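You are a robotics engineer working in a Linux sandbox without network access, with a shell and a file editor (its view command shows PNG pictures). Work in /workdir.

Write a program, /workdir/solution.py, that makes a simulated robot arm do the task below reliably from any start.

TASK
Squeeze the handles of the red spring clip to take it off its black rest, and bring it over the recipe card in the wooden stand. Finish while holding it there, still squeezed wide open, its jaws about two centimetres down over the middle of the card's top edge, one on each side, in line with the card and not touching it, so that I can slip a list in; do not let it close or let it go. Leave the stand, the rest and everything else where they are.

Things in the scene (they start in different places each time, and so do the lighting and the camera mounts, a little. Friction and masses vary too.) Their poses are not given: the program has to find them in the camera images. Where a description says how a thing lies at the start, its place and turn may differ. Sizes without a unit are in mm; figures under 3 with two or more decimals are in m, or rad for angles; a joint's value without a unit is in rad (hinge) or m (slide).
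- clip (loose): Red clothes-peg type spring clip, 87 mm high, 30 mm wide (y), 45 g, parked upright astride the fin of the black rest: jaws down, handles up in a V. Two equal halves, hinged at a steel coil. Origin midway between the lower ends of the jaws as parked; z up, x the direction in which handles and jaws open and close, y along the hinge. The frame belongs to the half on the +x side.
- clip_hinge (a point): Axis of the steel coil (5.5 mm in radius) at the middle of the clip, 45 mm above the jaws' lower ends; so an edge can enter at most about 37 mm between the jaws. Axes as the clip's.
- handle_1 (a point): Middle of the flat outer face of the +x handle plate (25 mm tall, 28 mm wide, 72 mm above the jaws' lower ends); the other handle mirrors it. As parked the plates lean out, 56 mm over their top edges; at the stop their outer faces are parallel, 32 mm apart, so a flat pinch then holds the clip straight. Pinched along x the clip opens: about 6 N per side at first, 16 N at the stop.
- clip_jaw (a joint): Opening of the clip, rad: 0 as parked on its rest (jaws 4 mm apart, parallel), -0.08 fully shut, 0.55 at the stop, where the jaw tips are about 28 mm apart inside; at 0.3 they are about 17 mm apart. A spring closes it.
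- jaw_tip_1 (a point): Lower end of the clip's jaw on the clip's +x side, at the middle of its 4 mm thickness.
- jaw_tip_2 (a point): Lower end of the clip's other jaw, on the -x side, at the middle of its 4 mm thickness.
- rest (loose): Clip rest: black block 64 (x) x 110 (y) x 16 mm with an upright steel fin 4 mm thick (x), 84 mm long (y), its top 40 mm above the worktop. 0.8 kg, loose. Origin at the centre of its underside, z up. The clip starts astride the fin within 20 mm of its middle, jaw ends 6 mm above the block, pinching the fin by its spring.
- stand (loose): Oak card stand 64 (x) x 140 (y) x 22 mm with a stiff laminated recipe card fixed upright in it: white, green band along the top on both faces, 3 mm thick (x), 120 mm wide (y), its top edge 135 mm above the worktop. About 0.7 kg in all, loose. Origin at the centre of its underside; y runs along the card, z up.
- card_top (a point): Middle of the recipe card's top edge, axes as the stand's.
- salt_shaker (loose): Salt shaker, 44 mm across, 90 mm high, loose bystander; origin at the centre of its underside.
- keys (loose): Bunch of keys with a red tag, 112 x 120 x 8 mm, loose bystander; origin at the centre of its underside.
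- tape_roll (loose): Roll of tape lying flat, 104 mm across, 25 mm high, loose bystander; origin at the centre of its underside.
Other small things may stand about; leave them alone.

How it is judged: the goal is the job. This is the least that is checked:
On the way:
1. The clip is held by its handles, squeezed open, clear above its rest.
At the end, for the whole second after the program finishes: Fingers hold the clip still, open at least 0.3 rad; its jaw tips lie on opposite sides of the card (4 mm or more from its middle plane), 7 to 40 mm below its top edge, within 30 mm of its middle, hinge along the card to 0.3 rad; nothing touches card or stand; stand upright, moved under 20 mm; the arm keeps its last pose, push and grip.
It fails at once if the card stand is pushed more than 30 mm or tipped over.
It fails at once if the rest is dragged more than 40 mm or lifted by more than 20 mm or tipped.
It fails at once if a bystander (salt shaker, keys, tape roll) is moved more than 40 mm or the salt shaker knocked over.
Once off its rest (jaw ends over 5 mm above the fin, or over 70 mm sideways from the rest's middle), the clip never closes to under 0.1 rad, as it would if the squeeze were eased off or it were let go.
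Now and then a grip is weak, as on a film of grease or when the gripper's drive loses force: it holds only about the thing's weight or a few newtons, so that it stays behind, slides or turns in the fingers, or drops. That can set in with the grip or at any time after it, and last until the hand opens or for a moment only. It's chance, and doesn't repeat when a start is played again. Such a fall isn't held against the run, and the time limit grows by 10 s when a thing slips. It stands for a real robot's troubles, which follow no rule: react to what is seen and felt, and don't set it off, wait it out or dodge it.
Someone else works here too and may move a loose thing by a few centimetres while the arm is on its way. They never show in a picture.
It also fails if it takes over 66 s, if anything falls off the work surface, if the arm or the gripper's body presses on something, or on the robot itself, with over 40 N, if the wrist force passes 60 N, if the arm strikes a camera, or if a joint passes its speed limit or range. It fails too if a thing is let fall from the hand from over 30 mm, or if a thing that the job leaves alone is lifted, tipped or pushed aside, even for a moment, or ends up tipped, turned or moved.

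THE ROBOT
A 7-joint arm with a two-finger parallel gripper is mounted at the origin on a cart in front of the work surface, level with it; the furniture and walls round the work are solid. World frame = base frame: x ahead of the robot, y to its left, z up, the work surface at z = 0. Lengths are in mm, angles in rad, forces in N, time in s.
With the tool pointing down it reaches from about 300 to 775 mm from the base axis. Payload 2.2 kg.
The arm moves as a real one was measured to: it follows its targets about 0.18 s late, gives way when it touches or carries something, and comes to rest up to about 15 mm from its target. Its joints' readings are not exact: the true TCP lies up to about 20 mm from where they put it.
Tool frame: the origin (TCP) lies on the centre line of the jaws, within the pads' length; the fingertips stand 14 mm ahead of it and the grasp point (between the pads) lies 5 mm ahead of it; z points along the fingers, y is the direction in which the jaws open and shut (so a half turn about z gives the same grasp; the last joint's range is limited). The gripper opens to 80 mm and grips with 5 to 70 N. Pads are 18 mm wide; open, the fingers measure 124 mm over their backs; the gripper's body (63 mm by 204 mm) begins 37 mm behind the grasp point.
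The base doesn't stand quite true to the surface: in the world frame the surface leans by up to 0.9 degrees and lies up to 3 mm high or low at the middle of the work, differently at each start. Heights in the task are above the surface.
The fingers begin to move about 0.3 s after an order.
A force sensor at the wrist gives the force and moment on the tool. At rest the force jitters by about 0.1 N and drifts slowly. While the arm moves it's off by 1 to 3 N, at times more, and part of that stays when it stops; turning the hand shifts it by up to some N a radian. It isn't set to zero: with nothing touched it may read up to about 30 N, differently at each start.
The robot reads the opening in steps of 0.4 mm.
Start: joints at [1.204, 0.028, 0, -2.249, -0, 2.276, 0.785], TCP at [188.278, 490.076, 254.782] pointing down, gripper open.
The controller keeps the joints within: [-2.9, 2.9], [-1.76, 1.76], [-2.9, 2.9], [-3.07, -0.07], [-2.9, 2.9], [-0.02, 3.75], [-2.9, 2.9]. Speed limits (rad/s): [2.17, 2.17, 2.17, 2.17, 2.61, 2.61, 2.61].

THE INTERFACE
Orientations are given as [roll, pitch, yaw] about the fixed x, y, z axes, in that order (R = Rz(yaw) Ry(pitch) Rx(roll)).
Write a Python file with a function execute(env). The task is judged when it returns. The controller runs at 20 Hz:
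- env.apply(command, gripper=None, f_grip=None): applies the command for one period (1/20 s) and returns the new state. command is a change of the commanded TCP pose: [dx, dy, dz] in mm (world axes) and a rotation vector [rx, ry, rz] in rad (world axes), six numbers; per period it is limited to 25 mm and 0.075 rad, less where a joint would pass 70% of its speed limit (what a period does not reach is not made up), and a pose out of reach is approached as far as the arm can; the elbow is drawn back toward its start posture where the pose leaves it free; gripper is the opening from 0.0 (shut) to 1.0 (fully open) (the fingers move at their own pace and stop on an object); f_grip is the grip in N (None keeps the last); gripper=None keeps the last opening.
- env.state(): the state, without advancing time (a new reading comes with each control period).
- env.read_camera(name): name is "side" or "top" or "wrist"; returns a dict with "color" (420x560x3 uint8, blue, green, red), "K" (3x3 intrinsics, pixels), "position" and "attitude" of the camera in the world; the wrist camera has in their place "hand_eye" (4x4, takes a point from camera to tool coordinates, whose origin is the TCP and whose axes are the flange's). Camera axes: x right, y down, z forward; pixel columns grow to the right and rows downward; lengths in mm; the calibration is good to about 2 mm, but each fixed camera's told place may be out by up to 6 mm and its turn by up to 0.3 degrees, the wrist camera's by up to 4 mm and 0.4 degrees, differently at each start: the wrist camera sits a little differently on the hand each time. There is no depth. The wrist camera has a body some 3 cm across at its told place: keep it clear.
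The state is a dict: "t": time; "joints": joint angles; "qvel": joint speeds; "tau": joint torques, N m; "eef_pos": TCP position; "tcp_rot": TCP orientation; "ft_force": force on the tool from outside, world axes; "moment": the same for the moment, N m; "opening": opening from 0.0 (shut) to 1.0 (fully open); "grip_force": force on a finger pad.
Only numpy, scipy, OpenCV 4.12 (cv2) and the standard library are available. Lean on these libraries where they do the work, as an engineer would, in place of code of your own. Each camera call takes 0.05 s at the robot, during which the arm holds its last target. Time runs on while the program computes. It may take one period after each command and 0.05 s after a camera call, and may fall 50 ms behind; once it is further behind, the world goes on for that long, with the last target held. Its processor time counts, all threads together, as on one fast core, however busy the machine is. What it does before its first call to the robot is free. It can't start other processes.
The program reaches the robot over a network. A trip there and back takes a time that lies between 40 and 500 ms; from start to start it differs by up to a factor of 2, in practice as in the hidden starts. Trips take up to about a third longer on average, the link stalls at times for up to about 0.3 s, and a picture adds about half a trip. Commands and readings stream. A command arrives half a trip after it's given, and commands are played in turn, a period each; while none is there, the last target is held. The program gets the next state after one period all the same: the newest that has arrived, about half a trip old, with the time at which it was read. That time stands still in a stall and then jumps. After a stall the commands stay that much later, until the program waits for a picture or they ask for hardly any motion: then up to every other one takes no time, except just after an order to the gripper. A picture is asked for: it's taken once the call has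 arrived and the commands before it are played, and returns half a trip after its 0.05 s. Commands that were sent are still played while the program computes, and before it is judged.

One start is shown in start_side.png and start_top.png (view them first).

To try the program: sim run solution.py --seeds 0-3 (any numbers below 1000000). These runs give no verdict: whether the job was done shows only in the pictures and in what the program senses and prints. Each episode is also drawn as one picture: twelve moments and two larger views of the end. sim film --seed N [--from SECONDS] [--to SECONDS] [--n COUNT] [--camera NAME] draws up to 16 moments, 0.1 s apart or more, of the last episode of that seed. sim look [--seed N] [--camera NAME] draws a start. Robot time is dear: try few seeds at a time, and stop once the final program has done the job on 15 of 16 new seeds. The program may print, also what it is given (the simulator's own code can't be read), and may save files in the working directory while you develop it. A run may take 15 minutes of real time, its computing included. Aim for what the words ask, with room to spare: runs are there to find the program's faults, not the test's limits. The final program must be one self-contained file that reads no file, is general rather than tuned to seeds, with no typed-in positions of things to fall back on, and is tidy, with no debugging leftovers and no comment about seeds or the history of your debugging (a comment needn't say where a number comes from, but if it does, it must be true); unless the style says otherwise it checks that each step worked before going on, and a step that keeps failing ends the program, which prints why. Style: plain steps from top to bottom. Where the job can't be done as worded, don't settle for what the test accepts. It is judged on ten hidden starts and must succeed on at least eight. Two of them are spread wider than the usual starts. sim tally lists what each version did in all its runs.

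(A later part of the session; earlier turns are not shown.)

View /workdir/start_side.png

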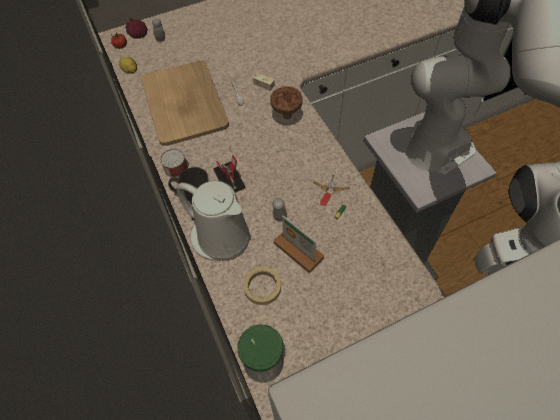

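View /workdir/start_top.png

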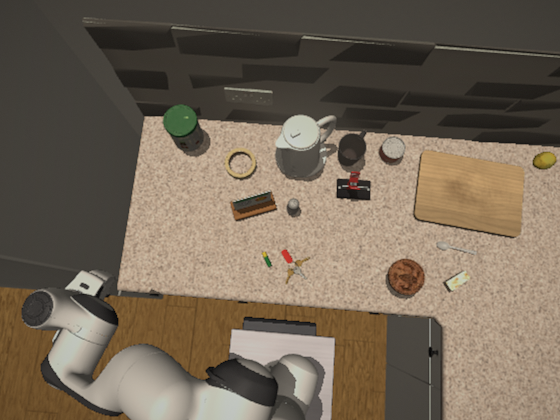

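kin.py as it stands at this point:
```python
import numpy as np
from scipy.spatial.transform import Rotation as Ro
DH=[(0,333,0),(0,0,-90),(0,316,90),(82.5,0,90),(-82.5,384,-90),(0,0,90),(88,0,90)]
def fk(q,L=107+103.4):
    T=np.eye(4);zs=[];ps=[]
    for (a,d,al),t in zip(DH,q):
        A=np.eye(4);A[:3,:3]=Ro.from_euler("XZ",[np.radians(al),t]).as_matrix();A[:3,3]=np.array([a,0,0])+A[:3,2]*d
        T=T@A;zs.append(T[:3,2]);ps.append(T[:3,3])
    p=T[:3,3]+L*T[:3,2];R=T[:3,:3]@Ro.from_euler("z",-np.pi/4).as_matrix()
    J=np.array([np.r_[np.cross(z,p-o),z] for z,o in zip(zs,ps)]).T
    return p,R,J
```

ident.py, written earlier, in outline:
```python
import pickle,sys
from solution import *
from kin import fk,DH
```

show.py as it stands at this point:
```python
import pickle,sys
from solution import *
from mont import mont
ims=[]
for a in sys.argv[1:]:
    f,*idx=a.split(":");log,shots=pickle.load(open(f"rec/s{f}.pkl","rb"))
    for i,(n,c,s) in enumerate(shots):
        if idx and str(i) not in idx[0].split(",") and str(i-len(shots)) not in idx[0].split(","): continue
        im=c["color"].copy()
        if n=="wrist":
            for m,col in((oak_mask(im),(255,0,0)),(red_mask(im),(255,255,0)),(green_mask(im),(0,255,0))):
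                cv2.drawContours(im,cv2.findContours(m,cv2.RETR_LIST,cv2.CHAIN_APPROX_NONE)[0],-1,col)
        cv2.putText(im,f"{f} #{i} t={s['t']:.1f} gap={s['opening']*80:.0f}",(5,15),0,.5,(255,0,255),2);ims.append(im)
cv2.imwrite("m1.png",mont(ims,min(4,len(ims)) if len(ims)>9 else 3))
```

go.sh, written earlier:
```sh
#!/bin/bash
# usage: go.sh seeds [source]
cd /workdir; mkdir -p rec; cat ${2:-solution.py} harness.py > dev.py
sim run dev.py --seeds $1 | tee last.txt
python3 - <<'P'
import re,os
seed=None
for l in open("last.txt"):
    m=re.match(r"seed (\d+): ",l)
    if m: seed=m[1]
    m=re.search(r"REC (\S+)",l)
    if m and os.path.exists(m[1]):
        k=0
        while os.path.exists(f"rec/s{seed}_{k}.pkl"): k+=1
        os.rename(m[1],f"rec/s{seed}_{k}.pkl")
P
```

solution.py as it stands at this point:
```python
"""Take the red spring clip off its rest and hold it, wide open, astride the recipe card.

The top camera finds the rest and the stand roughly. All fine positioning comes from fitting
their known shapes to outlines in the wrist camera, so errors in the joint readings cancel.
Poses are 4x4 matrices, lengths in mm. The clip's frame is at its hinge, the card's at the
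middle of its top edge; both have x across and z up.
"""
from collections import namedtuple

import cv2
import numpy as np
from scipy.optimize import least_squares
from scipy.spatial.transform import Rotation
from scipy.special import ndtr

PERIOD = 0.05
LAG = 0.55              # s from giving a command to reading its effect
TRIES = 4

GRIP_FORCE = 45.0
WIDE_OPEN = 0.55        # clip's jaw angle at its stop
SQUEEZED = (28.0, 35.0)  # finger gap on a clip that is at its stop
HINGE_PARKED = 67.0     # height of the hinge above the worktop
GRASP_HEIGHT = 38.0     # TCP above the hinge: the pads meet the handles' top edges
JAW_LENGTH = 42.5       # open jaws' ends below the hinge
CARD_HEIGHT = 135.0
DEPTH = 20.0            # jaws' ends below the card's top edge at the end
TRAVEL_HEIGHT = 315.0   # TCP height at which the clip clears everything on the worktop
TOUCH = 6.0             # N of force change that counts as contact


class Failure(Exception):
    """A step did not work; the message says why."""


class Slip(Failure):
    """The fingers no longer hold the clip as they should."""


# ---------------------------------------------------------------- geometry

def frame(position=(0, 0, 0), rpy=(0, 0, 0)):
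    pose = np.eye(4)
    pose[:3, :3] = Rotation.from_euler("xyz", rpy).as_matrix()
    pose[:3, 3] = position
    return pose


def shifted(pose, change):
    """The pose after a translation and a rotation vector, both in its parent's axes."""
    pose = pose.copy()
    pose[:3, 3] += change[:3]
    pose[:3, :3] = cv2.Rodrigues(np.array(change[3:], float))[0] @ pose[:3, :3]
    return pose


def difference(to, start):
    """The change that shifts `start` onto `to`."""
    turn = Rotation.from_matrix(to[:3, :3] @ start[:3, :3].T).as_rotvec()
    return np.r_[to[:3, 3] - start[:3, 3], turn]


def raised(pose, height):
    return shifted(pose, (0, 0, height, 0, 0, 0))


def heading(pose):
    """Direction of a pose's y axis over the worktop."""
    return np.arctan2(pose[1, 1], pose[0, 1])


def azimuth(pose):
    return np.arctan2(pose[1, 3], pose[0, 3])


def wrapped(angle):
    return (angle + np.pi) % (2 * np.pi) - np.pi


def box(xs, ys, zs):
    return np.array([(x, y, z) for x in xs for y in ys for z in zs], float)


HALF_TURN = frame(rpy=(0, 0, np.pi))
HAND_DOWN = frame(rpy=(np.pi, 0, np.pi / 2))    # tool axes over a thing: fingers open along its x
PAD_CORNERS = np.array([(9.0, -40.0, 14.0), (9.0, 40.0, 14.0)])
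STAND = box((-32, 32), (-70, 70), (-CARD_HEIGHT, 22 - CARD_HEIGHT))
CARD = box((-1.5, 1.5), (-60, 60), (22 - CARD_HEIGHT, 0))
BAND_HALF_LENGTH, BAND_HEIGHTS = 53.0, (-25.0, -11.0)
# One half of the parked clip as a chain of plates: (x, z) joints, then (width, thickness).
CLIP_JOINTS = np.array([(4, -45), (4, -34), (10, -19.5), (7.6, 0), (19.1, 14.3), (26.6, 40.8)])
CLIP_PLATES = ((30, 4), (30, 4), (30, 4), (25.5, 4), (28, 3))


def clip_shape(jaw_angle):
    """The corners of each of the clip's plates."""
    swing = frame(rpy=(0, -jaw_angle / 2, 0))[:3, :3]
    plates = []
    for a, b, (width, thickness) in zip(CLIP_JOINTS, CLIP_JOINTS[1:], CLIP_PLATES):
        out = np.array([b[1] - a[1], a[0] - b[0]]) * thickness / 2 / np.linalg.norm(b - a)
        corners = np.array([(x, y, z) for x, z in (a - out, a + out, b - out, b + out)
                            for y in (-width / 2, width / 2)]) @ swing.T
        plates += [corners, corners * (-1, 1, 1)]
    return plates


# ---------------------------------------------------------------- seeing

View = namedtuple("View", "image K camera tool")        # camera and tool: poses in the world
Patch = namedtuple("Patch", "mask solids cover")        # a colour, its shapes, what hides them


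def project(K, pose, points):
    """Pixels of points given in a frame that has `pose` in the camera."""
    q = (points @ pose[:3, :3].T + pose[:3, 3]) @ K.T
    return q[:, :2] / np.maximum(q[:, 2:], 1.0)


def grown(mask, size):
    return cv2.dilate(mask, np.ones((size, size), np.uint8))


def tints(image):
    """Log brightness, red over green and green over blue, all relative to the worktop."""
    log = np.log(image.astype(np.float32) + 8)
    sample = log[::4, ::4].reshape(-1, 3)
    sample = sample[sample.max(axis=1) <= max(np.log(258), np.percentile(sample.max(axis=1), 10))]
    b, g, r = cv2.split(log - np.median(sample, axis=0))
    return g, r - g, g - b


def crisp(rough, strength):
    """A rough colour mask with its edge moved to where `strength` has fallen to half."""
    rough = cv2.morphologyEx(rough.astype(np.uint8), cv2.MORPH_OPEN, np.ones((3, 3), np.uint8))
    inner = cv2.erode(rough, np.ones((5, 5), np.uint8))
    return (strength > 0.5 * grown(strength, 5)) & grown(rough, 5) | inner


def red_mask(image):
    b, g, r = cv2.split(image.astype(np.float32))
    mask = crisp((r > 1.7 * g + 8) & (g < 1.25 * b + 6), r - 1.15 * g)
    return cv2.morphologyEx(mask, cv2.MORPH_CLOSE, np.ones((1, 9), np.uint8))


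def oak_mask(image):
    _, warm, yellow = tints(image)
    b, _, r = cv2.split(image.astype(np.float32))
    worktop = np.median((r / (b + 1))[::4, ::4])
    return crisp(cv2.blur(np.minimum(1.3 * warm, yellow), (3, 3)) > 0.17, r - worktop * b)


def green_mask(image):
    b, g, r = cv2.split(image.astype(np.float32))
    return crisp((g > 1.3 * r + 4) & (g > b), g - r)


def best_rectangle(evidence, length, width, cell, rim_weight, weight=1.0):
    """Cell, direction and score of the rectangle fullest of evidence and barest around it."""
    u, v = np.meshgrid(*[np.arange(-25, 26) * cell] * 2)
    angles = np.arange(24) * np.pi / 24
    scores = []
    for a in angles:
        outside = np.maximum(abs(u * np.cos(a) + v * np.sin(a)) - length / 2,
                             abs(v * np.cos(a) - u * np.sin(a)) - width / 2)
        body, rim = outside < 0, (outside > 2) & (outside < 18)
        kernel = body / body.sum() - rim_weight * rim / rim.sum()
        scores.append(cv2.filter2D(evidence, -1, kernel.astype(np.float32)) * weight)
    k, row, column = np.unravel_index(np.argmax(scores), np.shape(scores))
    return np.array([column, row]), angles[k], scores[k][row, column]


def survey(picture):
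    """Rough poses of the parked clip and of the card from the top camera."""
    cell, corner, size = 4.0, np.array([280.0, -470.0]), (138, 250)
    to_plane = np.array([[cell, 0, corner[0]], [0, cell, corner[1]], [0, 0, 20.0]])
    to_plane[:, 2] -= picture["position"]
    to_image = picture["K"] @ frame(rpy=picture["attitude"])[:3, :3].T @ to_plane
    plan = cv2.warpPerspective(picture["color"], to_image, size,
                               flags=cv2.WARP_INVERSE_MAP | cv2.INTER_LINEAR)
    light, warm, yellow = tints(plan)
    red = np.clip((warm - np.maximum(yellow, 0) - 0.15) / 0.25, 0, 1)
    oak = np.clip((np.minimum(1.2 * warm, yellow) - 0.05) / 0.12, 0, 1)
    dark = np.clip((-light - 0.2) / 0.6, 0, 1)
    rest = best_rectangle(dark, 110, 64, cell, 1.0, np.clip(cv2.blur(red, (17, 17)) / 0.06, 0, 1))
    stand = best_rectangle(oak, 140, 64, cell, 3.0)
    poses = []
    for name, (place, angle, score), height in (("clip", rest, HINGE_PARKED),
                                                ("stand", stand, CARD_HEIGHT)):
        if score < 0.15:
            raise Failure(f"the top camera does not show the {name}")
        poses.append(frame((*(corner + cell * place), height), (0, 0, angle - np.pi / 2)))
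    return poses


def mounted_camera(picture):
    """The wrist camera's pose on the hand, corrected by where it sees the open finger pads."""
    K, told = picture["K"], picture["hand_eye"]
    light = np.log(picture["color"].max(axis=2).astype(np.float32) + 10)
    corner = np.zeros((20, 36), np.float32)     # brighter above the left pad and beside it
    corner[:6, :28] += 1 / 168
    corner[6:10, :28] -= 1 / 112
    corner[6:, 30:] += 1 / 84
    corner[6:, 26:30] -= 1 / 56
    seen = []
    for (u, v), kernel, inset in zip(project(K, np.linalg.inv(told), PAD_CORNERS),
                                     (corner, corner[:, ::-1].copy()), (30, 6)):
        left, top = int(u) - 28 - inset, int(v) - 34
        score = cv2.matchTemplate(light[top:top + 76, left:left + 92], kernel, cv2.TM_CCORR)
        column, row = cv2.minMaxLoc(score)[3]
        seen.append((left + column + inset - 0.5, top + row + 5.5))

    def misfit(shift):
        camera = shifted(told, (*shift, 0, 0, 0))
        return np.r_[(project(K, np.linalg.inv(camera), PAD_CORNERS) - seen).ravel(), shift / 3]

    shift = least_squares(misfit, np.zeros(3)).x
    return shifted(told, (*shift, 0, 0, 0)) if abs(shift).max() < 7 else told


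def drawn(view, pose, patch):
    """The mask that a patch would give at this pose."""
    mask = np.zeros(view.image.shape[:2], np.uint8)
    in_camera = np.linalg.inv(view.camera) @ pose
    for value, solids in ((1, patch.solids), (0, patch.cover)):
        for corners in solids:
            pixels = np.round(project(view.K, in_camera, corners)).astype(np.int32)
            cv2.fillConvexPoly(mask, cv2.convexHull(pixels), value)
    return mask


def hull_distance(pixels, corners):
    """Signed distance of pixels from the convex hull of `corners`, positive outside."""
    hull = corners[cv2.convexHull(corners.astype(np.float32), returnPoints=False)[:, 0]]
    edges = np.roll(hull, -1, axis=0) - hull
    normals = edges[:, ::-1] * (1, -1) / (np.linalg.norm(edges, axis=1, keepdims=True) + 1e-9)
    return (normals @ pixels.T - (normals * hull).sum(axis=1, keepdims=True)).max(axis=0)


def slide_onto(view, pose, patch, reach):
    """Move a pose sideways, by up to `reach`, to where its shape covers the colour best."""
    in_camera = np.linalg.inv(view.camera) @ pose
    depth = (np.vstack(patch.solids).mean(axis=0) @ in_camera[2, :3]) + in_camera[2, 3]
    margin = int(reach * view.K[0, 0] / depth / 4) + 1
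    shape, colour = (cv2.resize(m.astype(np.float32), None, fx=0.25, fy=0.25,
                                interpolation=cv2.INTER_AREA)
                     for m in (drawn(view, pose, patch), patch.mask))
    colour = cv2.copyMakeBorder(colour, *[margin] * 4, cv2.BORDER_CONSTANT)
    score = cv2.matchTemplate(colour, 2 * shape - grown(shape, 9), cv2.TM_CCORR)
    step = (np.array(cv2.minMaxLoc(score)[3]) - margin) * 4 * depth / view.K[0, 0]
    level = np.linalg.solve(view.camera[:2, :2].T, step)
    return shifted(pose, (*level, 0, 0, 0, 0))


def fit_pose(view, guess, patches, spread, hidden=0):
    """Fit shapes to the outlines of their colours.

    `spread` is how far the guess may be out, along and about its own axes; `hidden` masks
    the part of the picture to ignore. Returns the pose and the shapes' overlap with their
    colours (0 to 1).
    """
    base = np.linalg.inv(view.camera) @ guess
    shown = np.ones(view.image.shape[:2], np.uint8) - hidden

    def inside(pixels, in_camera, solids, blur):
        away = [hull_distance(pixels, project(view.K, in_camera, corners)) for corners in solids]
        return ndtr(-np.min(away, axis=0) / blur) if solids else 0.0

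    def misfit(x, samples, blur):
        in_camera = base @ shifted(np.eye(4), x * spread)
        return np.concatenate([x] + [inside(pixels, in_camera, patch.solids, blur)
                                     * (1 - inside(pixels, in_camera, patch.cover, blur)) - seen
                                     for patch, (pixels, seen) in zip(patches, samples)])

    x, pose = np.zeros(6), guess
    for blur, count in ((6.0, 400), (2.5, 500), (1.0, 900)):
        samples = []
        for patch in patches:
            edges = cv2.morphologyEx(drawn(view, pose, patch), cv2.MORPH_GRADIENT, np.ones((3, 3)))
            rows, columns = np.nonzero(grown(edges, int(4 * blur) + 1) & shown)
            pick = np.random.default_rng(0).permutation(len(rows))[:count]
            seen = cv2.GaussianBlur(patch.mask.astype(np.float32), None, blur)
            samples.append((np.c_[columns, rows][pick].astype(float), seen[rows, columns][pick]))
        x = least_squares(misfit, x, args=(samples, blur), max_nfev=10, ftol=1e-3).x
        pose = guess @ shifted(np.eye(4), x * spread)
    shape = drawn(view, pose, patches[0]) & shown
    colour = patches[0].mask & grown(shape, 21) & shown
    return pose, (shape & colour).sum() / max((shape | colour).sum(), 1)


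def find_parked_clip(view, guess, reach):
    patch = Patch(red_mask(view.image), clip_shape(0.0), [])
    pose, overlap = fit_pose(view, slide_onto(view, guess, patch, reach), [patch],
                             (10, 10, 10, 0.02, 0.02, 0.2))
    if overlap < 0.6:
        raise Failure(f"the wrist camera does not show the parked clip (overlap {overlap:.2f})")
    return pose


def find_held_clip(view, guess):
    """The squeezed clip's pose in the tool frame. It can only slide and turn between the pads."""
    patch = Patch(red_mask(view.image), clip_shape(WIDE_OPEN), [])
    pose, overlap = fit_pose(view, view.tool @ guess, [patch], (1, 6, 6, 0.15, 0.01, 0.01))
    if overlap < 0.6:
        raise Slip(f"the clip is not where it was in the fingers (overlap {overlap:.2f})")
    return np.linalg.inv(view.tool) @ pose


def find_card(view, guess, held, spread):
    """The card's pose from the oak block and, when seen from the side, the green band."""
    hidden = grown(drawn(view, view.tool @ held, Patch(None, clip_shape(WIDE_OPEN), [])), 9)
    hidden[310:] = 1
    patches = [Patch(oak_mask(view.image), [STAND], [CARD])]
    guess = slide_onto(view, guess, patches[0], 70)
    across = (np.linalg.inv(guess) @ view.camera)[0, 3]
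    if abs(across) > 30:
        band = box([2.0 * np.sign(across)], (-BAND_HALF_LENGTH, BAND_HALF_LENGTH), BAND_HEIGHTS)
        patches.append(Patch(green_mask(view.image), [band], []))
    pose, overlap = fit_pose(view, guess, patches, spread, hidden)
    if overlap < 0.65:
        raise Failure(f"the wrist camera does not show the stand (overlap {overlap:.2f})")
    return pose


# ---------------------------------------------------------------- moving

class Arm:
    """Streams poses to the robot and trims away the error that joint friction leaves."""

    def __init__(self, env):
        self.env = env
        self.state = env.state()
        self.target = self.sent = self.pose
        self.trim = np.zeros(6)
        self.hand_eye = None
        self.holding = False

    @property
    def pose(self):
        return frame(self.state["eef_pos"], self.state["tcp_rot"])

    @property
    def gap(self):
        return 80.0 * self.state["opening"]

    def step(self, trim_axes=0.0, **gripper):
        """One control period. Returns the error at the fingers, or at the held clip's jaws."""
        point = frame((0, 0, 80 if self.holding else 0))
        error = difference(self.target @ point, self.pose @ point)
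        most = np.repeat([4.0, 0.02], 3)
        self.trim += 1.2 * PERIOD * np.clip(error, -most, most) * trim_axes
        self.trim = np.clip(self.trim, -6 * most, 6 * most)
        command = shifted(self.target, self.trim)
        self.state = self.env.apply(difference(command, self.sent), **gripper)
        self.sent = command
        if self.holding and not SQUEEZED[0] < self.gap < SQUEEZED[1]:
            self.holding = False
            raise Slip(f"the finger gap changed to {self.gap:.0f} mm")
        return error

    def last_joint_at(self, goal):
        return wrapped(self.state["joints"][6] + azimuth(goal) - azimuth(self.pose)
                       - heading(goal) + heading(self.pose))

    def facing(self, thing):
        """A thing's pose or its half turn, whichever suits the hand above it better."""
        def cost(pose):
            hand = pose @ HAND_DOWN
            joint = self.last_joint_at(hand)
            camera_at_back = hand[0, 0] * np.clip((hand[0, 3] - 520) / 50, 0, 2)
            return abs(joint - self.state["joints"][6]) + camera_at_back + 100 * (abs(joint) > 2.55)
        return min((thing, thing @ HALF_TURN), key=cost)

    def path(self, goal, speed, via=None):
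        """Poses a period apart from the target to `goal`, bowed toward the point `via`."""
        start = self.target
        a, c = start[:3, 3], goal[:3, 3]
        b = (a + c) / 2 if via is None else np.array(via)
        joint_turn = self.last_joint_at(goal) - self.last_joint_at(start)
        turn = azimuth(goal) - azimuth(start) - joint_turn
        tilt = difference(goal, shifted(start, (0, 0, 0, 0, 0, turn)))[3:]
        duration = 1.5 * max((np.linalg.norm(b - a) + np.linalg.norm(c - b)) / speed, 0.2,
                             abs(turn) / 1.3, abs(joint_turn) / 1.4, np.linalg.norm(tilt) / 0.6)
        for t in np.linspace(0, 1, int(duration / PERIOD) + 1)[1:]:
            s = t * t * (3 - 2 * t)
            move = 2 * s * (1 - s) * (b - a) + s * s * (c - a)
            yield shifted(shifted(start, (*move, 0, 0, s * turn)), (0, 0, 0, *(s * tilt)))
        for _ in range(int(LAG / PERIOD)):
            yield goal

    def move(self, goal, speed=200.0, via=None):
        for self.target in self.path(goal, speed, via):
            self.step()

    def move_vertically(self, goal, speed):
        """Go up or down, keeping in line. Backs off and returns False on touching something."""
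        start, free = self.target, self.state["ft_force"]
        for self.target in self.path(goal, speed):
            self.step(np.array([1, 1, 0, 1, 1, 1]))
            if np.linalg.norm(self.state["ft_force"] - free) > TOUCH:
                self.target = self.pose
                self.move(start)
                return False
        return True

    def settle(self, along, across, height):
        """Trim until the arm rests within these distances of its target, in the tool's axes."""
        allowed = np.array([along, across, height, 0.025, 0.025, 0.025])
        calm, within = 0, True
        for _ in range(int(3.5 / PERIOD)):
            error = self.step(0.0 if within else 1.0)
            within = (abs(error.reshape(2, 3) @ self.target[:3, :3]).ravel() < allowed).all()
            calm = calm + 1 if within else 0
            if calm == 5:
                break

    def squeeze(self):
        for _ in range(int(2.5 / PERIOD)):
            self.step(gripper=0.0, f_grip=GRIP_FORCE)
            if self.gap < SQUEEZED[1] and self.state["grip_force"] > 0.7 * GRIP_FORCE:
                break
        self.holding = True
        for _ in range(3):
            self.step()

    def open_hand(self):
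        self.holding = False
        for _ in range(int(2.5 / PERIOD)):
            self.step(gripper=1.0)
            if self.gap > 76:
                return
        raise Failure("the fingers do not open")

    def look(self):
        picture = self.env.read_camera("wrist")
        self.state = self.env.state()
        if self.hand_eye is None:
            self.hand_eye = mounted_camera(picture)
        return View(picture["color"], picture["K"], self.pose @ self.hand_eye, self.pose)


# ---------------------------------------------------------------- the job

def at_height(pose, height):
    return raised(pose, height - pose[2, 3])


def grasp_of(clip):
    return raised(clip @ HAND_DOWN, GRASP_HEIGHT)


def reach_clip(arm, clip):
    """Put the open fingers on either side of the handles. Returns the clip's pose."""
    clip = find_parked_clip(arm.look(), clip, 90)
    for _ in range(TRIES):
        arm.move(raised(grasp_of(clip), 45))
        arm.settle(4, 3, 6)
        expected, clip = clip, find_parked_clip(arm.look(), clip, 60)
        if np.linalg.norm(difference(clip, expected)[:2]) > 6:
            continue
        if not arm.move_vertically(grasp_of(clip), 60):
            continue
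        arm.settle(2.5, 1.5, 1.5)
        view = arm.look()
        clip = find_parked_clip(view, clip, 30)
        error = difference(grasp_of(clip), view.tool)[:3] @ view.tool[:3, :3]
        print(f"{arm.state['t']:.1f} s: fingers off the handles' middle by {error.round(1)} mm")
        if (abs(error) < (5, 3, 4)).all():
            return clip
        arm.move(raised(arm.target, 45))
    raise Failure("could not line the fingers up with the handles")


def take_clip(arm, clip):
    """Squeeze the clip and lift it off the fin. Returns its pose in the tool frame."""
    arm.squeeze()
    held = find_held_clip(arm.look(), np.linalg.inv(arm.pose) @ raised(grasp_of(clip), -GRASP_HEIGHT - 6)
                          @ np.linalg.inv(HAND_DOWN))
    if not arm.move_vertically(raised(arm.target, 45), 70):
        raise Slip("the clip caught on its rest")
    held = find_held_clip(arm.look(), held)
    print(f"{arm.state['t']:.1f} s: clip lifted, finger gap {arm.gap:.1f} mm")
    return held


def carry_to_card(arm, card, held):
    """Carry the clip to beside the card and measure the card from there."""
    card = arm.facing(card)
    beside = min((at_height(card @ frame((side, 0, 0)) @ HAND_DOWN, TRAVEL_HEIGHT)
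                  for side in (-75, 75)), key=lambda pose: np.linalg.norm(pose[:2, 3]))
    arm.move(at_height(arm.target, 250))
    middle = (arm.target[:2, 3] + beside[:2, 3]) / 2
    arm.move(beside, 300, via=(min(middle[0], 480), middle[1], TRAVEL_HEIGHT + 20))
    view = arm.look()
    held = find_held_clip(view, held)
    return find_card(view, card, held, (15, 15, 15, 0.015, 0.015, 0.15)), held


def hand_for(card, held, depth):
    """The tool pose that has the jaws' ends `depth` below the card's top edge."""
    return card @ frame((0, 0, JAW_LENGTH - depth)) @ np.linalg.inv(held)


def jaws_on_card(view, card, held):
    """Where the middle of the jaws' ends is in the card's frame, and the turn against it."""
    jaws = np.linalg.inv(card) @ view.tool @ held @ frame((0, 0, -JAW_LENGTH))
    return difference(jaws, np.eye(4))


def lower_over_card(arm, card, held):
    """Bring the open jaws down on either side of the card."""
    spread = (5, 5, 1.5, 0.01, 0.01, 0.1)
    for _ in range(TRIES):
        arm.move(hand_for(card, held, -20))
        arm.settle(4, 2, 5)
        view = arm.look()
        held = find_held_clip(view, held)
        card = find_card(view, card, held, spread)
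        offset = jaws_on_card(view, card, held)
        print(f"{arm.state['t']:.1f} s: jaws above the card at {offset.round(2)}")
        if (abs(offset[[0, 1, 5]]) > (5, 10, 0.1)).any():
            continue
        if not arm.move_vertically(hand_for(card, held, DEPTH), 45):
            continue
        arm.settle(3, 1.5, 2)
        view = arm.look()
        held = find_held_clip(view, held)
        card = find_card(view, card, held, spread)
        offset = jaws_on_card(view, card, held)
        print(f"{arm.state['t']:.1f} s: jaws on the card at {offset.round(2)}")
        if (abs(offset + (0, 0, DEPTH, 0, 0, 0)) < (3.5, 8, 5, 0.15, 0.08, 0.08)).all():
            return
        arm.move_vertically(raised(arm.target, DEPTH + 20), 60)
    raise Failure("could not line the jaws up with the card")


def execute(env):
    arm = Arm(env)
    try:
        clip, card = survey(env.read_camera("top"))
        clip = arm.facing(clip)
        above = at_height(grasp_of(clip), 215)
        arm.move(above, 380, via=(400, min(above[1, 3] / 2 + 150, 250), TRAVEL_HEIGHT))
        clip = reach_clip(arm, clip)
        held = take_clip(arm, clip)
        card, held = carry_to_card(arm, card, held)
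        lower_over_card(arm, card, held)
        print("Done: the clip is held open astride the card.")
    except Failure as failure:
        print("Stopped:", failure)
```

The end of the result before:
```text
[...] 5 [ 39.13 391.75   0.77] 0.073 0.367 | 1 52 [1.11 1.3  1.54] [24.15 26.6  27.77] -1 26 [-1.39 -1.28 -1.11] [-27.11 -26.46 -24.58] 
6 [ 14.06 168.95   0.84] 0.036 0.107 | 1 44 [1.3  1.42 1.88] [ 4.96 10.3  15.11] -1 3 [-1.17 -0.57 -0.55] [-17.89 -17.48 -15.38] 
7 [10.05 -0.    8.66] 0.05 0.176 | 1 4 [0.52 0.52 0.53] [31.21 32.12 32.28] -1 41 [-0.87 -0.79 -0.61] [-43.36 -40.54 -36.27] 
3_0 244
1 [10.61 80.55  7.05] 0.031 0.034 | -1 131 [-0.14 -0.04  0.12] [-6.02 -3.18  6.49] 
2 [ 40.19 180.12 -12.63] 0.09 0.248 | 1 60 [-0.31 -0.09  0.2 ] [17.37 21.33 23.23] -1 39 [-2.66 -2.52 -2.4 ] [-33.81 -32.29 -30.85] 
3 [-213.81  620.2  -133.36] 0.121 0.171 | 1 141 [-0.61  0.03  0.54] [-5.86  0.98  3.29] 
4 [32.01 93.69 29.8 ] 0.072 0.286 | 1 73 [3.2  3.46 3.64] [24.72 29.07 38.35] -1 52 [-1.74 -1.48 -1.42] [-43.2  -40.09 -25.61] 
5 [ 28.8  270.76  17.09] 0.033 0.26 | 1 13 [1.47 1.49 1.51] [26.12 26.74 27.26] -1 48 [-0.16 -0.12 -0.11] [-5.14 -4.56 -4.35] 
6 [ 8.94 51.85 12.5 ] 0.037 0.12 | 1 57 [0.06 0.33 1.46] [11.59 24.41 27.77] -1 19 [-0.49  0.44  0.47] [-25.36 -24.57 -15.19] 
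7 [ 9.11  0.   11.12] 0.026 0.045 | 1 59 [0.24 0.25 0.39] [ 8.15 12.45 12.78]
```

```bash
cd /workdir; python3 - <<'E'
s=open("solution.py").read()
# --- band out, colour reference
s=s.replace("BAND_HALF_LENGTH, BAND_HEIGHTS = 53.0, (-25.0, -11.0)\n","")
a=s.index("def green_mask");b=s.index("def best_rectangle");s=s[:a]+s[b:]
a=s.index("def tints");b=s.index("def crisp")
s=s[:a]+'''def worktop_colour(image):
    """The typical colour of the picture's brighter half, leaving out burnt-out pixels."""
    pixels = image[::4, ::4].reshape(-1, 3).astype(np.float32)
    peak = pixels.max(axis=1)
    pixels = pixels[peak <= max(250, np.percentile(peak, 10))]
    return np.median(pixels[pixels[:, 0] >= np.median(pixels[:, 0])], axis=0)


def tints(image):
    """Log brightness, red over green and green over blue, all relative to the worktop."""
    b, g, r = cv2.split(np.log((image.astype(np.float32) + 8) / (worktop_colour(image) + 8)))
    return g, r - g, g - b


'''+s[b:]
s=s.replace('''    worktop = np.median((r / (b + 1))[::4, ::4])
    return crisp(cv2.blur(np.minimum(1.3 * warm, yellow), (3, 3)) > 0.17, r - worktop * b)''','''    blue, _, red = worktop_colour(image)
    return crisp(cv2.blur(np.minimum(1.3 * warm, yellow), (3, 3)) > 0.15, r - b * red / blue)''')
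a=s.index("def find_card");b=s.index("    if overlap < 0.65")
s=s[:a]+'''def find_card(view, guess, held, spread):
    """The card's pose from the outline of the oak block and the gap the card leaves in it."""
    hidden = grown(drawn(view, view.tool @ held, Patch(None, clip_shape(WIDE_OPEN), [])), 9)
    hidden[310:] = 1
    patch = Patch(oak_mask(view.image), [STAND], [CARD])
    pose, overlap = fit_pose(view, slide_onto(view, guess, patch, 80), [patch], spread, hidden)
'''+s[b:]
# --- friction feed-forward
s=s.replace('''class Arm:
''','''LINKS = ((0, 333, 0), (0, 0, -1), (0, 316, 1), (82.5, 0, 1), (-82.5, 384, -1), (0, 0, 1), (88, 0, 1))
PLAY = np.array([5, 19, 5, 26, 19, 19, 18]) / 1000     # lead that nearly frees each joint, rad


def jacobian(joints, point):
    """Motion of a point on the hand per joint. LINKS: offset, length, twist in quarter turns."""
    pose, columns = np.eye(4), []
    for (offset, length, twist), angle in zip(LINKS, joints):
        c, s = 1 - abs(twist), twist
        cq, sq = np.cos(angle), np.sin(angle)
        pose = pose @ [[cq, -sq, 0, offset], [sq * c, cq * c, -s, -s * length],
                       [sq * s, cq * s, c, c * length], [0, 0, 0, 1]]
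        columns.append(np.r_[np.cross(pose[:3, 2], point - pose[:3, 3]), pose[:3, 2]])
    return np.transpose(columns)


class Arm:
''')
a=s.index("        point = frame((0, 0, 80");b=s.index("        self.state = self.env.apply")
s=s[:a]+'''        error = difference(self.target, self.pose)
        motion = jacobian(self.state["joints"], self.state["eef_pos"])
        wanted = np.clip(np.linalg.pinv(motion) @ error / SAT, -1, 1)
        self.lead += 0.5 * (motion @ (PLAY * wanted) - self.lead)
        most = np.repeat([4.0, 0.02], 3)
        self.trim += GAIN * PERIOD * np.clip(error, -most, most) * trim_axes
        self.trim = np.clip(self.trim, -4 * most, 4 * most)
        command = shifted(self.target, self.trim + self.lead)
'''+s[b:]
s=s.replace('''        return error

    def last''','''        point = frame((0, 0, 80 if self.holding else 0))
        return difference(self.target @ point, self.pose @ point)

    def last''').replace("        self.trim = np.zeros(6)\n","        self.trim = np.zeros(6)\n        self.lead = np.zeros(6)\n").replace("TRIES = 4\n","TRIES = 4\nSAT = 0.004\nGAIN = 1.0\n")
a=s.index("    beside = min(");b=s.index("    view = arm.look()\n    held = find_held_clip(view, held)\n    return")
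s=s[:a]+'''    above = at_height(card @ HAND_DOWN, 290)
    arm.move(at_height(arm.target, 250))
    middle = (arm.target[:2, 3] + above[:2, 3]) / 2
    arm.move(above, 300, via=(min(middle[0], 450), middle[1], TRAVEL_HEIGHT))
'''+s[b:]
open("solution.py","w").write(s)
E
cat > mock.py <<'E'
import solution as S,numpy as np,itertools
from solution import *
from kin import fk
from collections import deque
Q0=np.array([1.204,0.028,0,-2.249,0,2.276,.785])
def F(q):
    p,R,J=fk(q,215.2);T=np.eye(4);T[:3,:3]=R;T[:3,3]=p;return T,J
class Env:
    def __init__(s,seed,q):
        r=np.random.default_rng(seed);s.d=np.array([8,26,8,35,24,24,24])/1e3*r.uniform(.65,1.3,7);s.o=r.normal(0,.003,7)
        s.q=q.copy();s.qc=q.copy();s.C=F(q)[0];s.t=0;s.buf=deque([q.copy()]*int(r.integers(6,11)));s.tr=[]
    def state(s):
        q=s.buf[0];T=F(q)[0]
        return dict(t=s.t,joints=q,eef_pos=T[:3,3],tcp_rot=Rotation.from_matrix(T[:3,:3]).as_euler("xyz"),ft_force=np.zeros(3),opening=.39)
    def apply(s,c,**k):
        s.C=shifted(s.C,c);T,J=F(s.qc);P=np.linalg.pinv(J)
        s.qc=s.qc+P@difference(s.C,T)+(np.eye(7)-P@J)@(Q0-s.qc)*.015
        e=s.qc-s.q-s.o;s.q=s.q+.33*(e-np.clip(e,-s.d,s.d));s.buf.append(s.q);s.buf.popleft();s.t+=.05
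        s.tr.append((F(s.q)[0]@frame((0,0,80)))[:3,3]);return s.state()
def trial(seed):
    r=np.random.default_rng(seed+99);e=Env(seed,np.array([.3,.2,.1,-2.,0,2.2,.785]));a=Arm(e);a.holding=True
    G=frame((r.uniform(450,680),r.uniform(150,300),290),(np.pi,0,r.uniform(-.5,1.5)));a.move(G,300)
    G=shifted(G,(*r.normal(0,12,2),-50,0,0,r.normal(0,.05)));a.move(G);t=e.t;a.settle(4,2,5);t1=e.t-t
    G=shifted(G,(*r.normal(0,1.5,2),-40,0,0,0));n=len(e.tr);a.move_vertically(G,45);t=e.t;a.settle(3,1.5,2);t2=e.t-t
    for i in range(30): e.apply(np.zeros(6))
    d=(np.array(e.tr[n+12:])-(G@frame((0,0,80)))[:3,3])@G[:3,:3]
    return t1,t2,abs(d[:,1]).max(),abs(d[-1,1]),abs(d[-1,2])
if __name__=="__main__":
  from multiprocessing import Pool
  P0=S.PLAY.copy()
  for k,sat,g in [(0,.004,1.2),(.7,.004,1),(.85,.004,1),(1,.004,1),(1,.008,1),(1,.008,.6),(1,.004,.6),(1.2,.008,.6),(1.2,.015,1),(1,.015,1),(.85,.002,1),(.85,.004,1.5)]:
    S.PLAY=P0*k;S.SAT=sat;S.GAIN=g
    with Pool(4) as p: R=np.array(p.map(trial,range(40)))
    print(k,sat,g,R.mean(0).round(2),R.max(0).round(2))
E
OMP_NUM_THREADS=1 python3 mock.py
```

```text
0 0.004 1.2 [2.98 3.44 3.54 0.56 7.99] [ 3.5   3.5   8.95  4.8  17.75]
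0.7 0.004 1 [2.27 1.64 2.58 0.71 2.45] [ 3.5   3.5   8.46  2.92 12.05]
0.85 0.004 1 [1.75 1.26 2.89 1.23 2.31] [ 3.5   3.5   7.19  3.67 12.53]
1 0.004 1 [1.48 1.47 3.49 1.41 2.07] [3.5  3.5  6.4  3.59 6.78]
1 0.008 1 [1.47 1.84 2.6  1.11 2.32] [3.5  3.5  6.38 2.92 5.3 ]
1 0.008 0.6 [1.92 1.7  2.45 1.08 2.67] [ 3.5   3.5   6.06  3.99 12.88]
1 0.004 0.6 [1.61 1.81 3.37 1.16 2.5 ] [ 3.5   3.5   8.04  3.81 10.27]
1.2 0.008 0.6 [1.5  1.3  2.71 1.31 2.38] [3.5  3.5  5.42 4.1  6.72]
1.2 0.015 1 [1.68 2.67 2.75 0.95 2.98] [3.5  3.5  7.09 3.24 7.66]
1 0.015 1 [2.18 2.44 2.88 0.78 2.66] [3.5  3.5  9.09 3.41 7.3 ]
0.85 0.002 1 [2.16 1.67 4.41 1.49 1.49] [3.5  3.5  7.89 5.1  7.67]
0.85 0.004 1.5 [1.54 1.05 3.28 1.33 1.69] [3.5  3.5  7.42 3.2  7.22]
```

```bash
cd /workdir; cat > ident2.py <<'E'
from ident import *
def greg(q):
    T=np.eye(4);Ts=[]
    for (a,d,al),t in zip(DH,q):
        A=np.eye(4);A[:3,:3]=Rotation.from_euler("XZ",[np.radians(al),t]).as_matrix();A[:3,3]=(np.array([a,0,0])+A[:3,2]*d)/1000
        T=T@A;Ts.append(T)
    Y=np.zeros((7,28))
    for j in range(7):
        w=np.cross([0,0,1.],Ts[j][:3,2])
        for k in range(j,7): Y[j,4*k:4*k+4]=np.r_[w@Ts[k][:3,:3],w@(Ts[k][:3,3]-Ts[j][:3,3])]
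    return Y
runs=[load(n) for n in sys.argv[1:]]
log,_=pickle.load(open("d/p1.pkl","rb"));runs.append([(s,frame(p,r)) for s,p,r in log])
log,_=pickle.load(open("d/p2.pkl","rb"));runs.append([(s,shifted(r,t)) for s,r,t in log])
A=[];b=[];M=[]
for k,R in enumerate(runs):
    for i in range(12,len(R)):
        s=R[i][0];dd=difference(R[i-3][1],R[i-12][1])
        if np.linalg.norm(dd[:3])>3 or np.linalg.norm(dd[3:])>.012 or abs(s["qvel"]).max()>.04: continue
        J=fk(s["joints"],215.2)[2];J[:3]/=1000
        e=difference(R[i-7][1],frame(s["eef_pos"],s["tcp_rot"]));e[:3]/=1000;eq=np.linalg.pinv(J)@e
        O=np.zeros((7,7*len(runs)));O[:,7*k:7*k+7]=np.eye(7)
        A.append(np.c_[np.diag(eq),J[:3].T@e[:3],J[3:].T@e[3:],greg(s["joints"]),O]);b.append(s["tau"]);M.append((k,s["qvel"],s["tau"]))
A=np.array(A);b=np.array(b);x=np.linalg.lstsq(A.reshape(-1,A.shape[2]),b.ravel(),rcond=1e-6)[0]
print(len(A),x[:9],(A@x-b).std(0))
T=A[:,:,:9]@x[:9];K=np.array([m[0] for m in M]);V=np.array([m[1] for m in M])
for j in range(7):
    print(j+1,end=" ")
    for sg in(1,-1):
        print([round(float(np.median(T[m,j])),2) if m.sum()>2 else None for k in range(len(runs)) for m in [(K==k)&(V[:,j]*sg>.005)]],end="  ")
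    print()
E
python3 ident2.py 0_0 1_0 2_0 3_0
```

```text
1204 [ 44.88  38.4  -53.32  20.72  40.54  26.85  11.55 295.15  12.65] [0.4  0.14 0.25 0.15 0.14 0.11 0.05]
1 [0.06, None, 0.15, None, None, 0.21]  [-0.6, -0.46, -0.5, -0.24, -0.48, -0.12]  
2 [0.78, 0.76, 0.78, 0.39, -0.19, None]  [-1.79, None, -2.01, -1.93, None, -1.87]  
3 [-0.49, -0.44, -0.43, -0.11, -0.28, 0.0]  [0.01, None, 0.12, None, None, -0.25]  
4 [1.41, None, 1.6, 1.62, 1.41, None]  [-1.37, None, -1.36, -0.89, -1.18, -1.36]  
5 [0.96, None, 1.19, 1.44, None, 1.29]  [None, None, None, -0.14, -0.6, -0.52]  
6 [0.41, 0.5, 0.72, 0.64, 0.25, 0.44]  [-0.57, -0.68, -0.57, -0.3, None, None]  
7 [0.49, None, 0.53, 0.25, 0.38, 0.3]  [-0.66, None, -0.62, None, None, None]
```

```bash
cd /workdir; python3 - <<'E'
s=open("solution.py").read()
s=s.replace('''PLAY = np.array([5, 19, 5, 26, 19, 19, 18]) / 1000     # lead that nearly frees each joint, rad
''','''# The arm's springiness and friction, fitted to its torque readings; torques in N m.
JOINT_STIFFNESS = np.diag([40.0, 35, 50, 23, 37, 25, 11])
TOOL_STIFFNESS = np.diag([330e-6] * 3 + [13.0] * 3)
FRICTION = np.array([0.4, 1.3, 0.4, 1.4, 0.85, 0.55, 0.5])
''')
s=s.replace('''        self.lead += 0.5 * (motion @ (PLAY * wanted) - self.lead)
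''','''        stiffness = JOINT_STIFFNESS + motion.T @ TOOL_STIFFNESS @ motion
        self.lead += 0.5 * (motion @ np.linalg.solve(stiffness, FRICTION * wanted) - self.lead)
''')
open("solution.py","w").write(s)
s=open("mock.py").read()
s=s.replace("s.d=np.array([8,26,8,35,24,24,24])/1e3*r.uniform(.65,1.3,7);s.o=r.normal(0,.003,7)","s.d=np.array([.5,1.3,.5,1.4,.85,.55,.5])*r.uniform(.7,1.3,7);s.o=r.normal(0,.15,7)*s.d+[0,.5,0,0,-.3,0,0]")
s=s.replace("e=s.qc-s.q-s.o;s.q=s.q+.33*(e-np.clip(e,-s.d,s.d));","K=S.JOINT_STIFFNESS+J.T@S.TOOL_STIFFNESS@J\n        for _ in range(2): e=K@(s.qc-s.q)+s.o;s.q=s.q+.25*(e-np.clip(e,-s.d,s.d))/np.diag(K)\n        ")
s=s.replace("S.PLAY","S.FRICTION").replace("[(0,.004,1.2),(.7,.004,1),(.85,.004,1),(1,.004,1),(1,.008,1),(1,.008,.6),(1,.004,.6),(1.2,.008,.6),(1.2,.015,1),(1,.015,1),(.85,.002,1),(.85,.004,1.5)]","[(0,.004,1.2)]+list(itertools.product((.6,.8,1),(.002,.004,.008),(.6,1.1)))")
open("mock.py","w").write(s)
E
OMP_NUM_THREADS=1 python3 mock.py
```

```text
0 0.004 1.2 [1.18 1.66 1.84 0.43 1.03] [2.35 3.5  4.89 1.7  3.82]
0.6 0.002 0.6 [0.63 0.5  1.23 0.48 1.31] [2.05 2.35 2.98 1.98 2.67]
0.6 0.002 1.1 [0.56 0.49 1.55 0.57 1.06] [1.55 3.15 3.6  1.87 2.64]
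0.6 0.004 0.6 [0.65 0.52 1.19 0.52 1.47] [1.95 2.05 3.09 1.75 2.71]
0.6 0.004 1.1 [0.59 0.49 1.52 0.61 1.35] [1.55 3.15 3.6  1.63 3.15]
0.6 0.008 0.6 [0.69 0.63 1.17 0.57 1.74] [2.85 2.25 3.23 1.42 3.49]
0.6 0.008 1.1 [0.61 0.51 1.35 0.58 1.72] [1.55 3.   3.19 1.69 3.88]
0.8 0.002 0.6 [0.53 0.28 1.42 0.85 0.84] [1.75 0.8  3.   2.24 2.85]
0.8 0.002 1.1 [0.51 0.35 1.51 0.93 0.98] [1.3  2.2  2.87 2.8  3.26]
0.8 0.004 0.6 [0.53 0.29 1.36 0.78 1.14] [1.4  0.9  2.91 2.31 3.23]
0.8 0.004 1.1 [0.52 0.4  1.47 0.84 1.23] [1.35 2.2  2.72 2.17 3.74]
0.8 0.008 0.6 [0.57 0.36 1.31 0.7  1.75] [1.4  2.1  2.45 1.62 3.96]
0.8 0.008 1.1 [0.53 0.38 1.41 0.76 1.65] [1.3  2.15 3.   1.78 3.93]
1 0.002 0.6 [0.42 0.35 1.64 0.98 0.96] [1.2  1.7  3.91 2.56 2.39]
1 0.002 1.1 [0.42 0.38 1.8  1.13 1.17] [1.15 1.35 3.57 3.57 2.76]
1 0.004 0.6 [0.42 0.29 1.5  0.85 1.11] [1.2  1.05 3.71 2.01 3.3 ]
1 0.004 1.1 [0.42 0.37 1.62 0.98 1.19] [1.15 1.6  3.33 3.33 3.22]
1 0.008 0.6 [0.47 0.31 1.52 0.91 1.44] [1.15 1.25 3.38 2.62 3.7 ]
1 0.008 1.1 [0.46 0.39 1.65 1.   1.38] [1.1  1.55 2.8  2.8  3.74]
```

```bash
cd /workdir; python3 - <<'E'
s=open("solution.py").read()
s=s.replace("SAT = 0.004\nGAIN = 1.0\n","").replace("/ SAT,","/ 0.003,").replace("GAIN * PERIOD","0.7 * PERIOD").replace("stiffness, FRICTION * wanted","stiffness, 0.75 * FRICTION * wanted")
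open("solution.py","w").write(s)
E
for s in 1 9 23 25 30 32; do ./go.sh $s | grep -v -e REC -e drawn -e "^1 run" -e printed; done
```

```text
seed 1: ran (22.52 s, 0.72 s of it while the program computed)
  peaks (forces smoothed over 0.04 s; joint_speed as a share of its limit): {'wrist_N': 1.68, 'joint_speed': 0.5}
    8.1 s: fingers off the handles' middle by [-0.2 -0.5 -0.8] mm
    12.0 s: clip lifted, finger gap 31.0 mm
    18.3 s: jaws above the card at [ 4.08 -1.2  17.96  0.    0.01 -0.01]
    21.0 s: jaws on the card at [  0.4    1.74 -20.52   0.    -0.01  -0.  ]
    Done: the clip is held open astride the card.
seed 9: ran (23.19 s, 0.48 s of it while the program computed)
  peaks (forces smoothed over 0.04 s; joint_speed as a share of its limit): {'wrist_N': 1.79, 'joint_speed': 0.54}
    7.6 s: fingers off the handles' middle by [ 1.7  0.1 -1.4] mm
    11.1 s: clip lifted, finger gap 31.0 mm
    18.3 s: jaws above the card at [ 0.37  3.43 20.48  0.09 -0.01  0.  ]
    21.7 s: jaws on the card at [  0.22  -0.9  -20.41  -0.01  -0.    -0.  ]
    Done: the clip is held open astride the card.
seed 23: ran (25.28 s, 0.72 s of it while the program computed)
  peaks (forces smoothed over 0.04 s; joint_speed as a share of its limit): {'wrist_N': 1.84, 'joint_speed': 0.39}
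    9.6 s: fingers off the handles' middle by [-0.4 -1.5 -1.8] mm
    13.5 s: clip lifted, finger gap 31.3 mm
    21.0 s: jaws above the card at [-4.28 -5.65 20.14  0.02 -0.01  0.  ]
    23.8 s: jaws on the card at [ -0.97   1.58 -19.83  -0.     0.01   0.  ]
    Done: the clip is held open astride the card.
seed 25: ran (23.67 s, 0.51 s of it while the program computed)
  peaks (forces smoothed over 0.04 s; joint_speed as a share of its limit): {'wrist_N': 1.6, 'joint_speed': 0.38}
    9.4 s: fingers off the handles' middle by [ 0.3  1.2 -1. ] mm
    12.9 s: clip lifted, finger gap 31.0 mm
    19.0 s: jaws above the card at [-1.88  1.76 19.5   0.01 -0.01  0.01]
    22.2 s: jaws on the card at [  2.41   3.13 -20.48   0.     0.01  -0.01]
    Done: the clip is held open astride the card.
seed 30: ran (24.71 s, 0.61 s of it while the program computed)
  peaks (forces smoothed over 0.04 s; joint_speed as a share of its limit): {'wrist_N': 1.81, 'joint_speed': 0.36}
    9.2 s: fingers off the handles' middle by [ 0.2 -0.3 -0.8] mm
    13.0 s: clip lifted, finger gap 31.0 mm
    20.6 s: jaws above the card at [-4.02 -5.8  18.64  0.02 -0.02  0.01]
    23.2 s: jaws on the card at [ -1.03   2.53 -20.9    0.01   0.    -0.  ]
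    Done: the clip is held open astride the card.
seed 32: ran (24.05 s, 0.61 s of it while the program computed)
  peaks (forces smoothed over 0.04 s; joint_speed as a share of its limit): {'wrist_N': 1.76, 'joint_speed': 0.56}
    8.7 s: fingers off the handles' middle by [ 1.1 -0.4 -2.4] mm
    12.6 s: clip lifted, finger gap 31.0 mm
    19.7 s: jaws above the card at [-2.27 -1.13 19.21  0.01  0.    0.01]
    22.5 s: jaws on the card at [ -1.23   1.07 -19.07   0.    -0.    -0.01]
    Done: the clip is held open astride the card.
```

```bash
cd /workdir; python3 show.py 9_0:4,5,6,7,8 1_1:6,8 23_0:2,6,8 25_0:2,6,8 30_0:6,8 32_0:8; ls pics | tail -8
```

View /workdir/m1.png

```text
look_2.png
look_3.png
look_4.png
look_5.png
look_6.png
look_7.png
look_8.png
look_9.png
Traceback (most recent call last):
  File "/workdir/show.py", line 11, in <module>
    for m,col in((oak_mask(im),(255,0,0)),(red_mask(im),(255,255,0)),(green_mask(im),(0,255,0))):
                                                                      ^^^^^^^^^^
NameError: name 'green_mask' is not defined. Did you mean: 'red_mask'?
```

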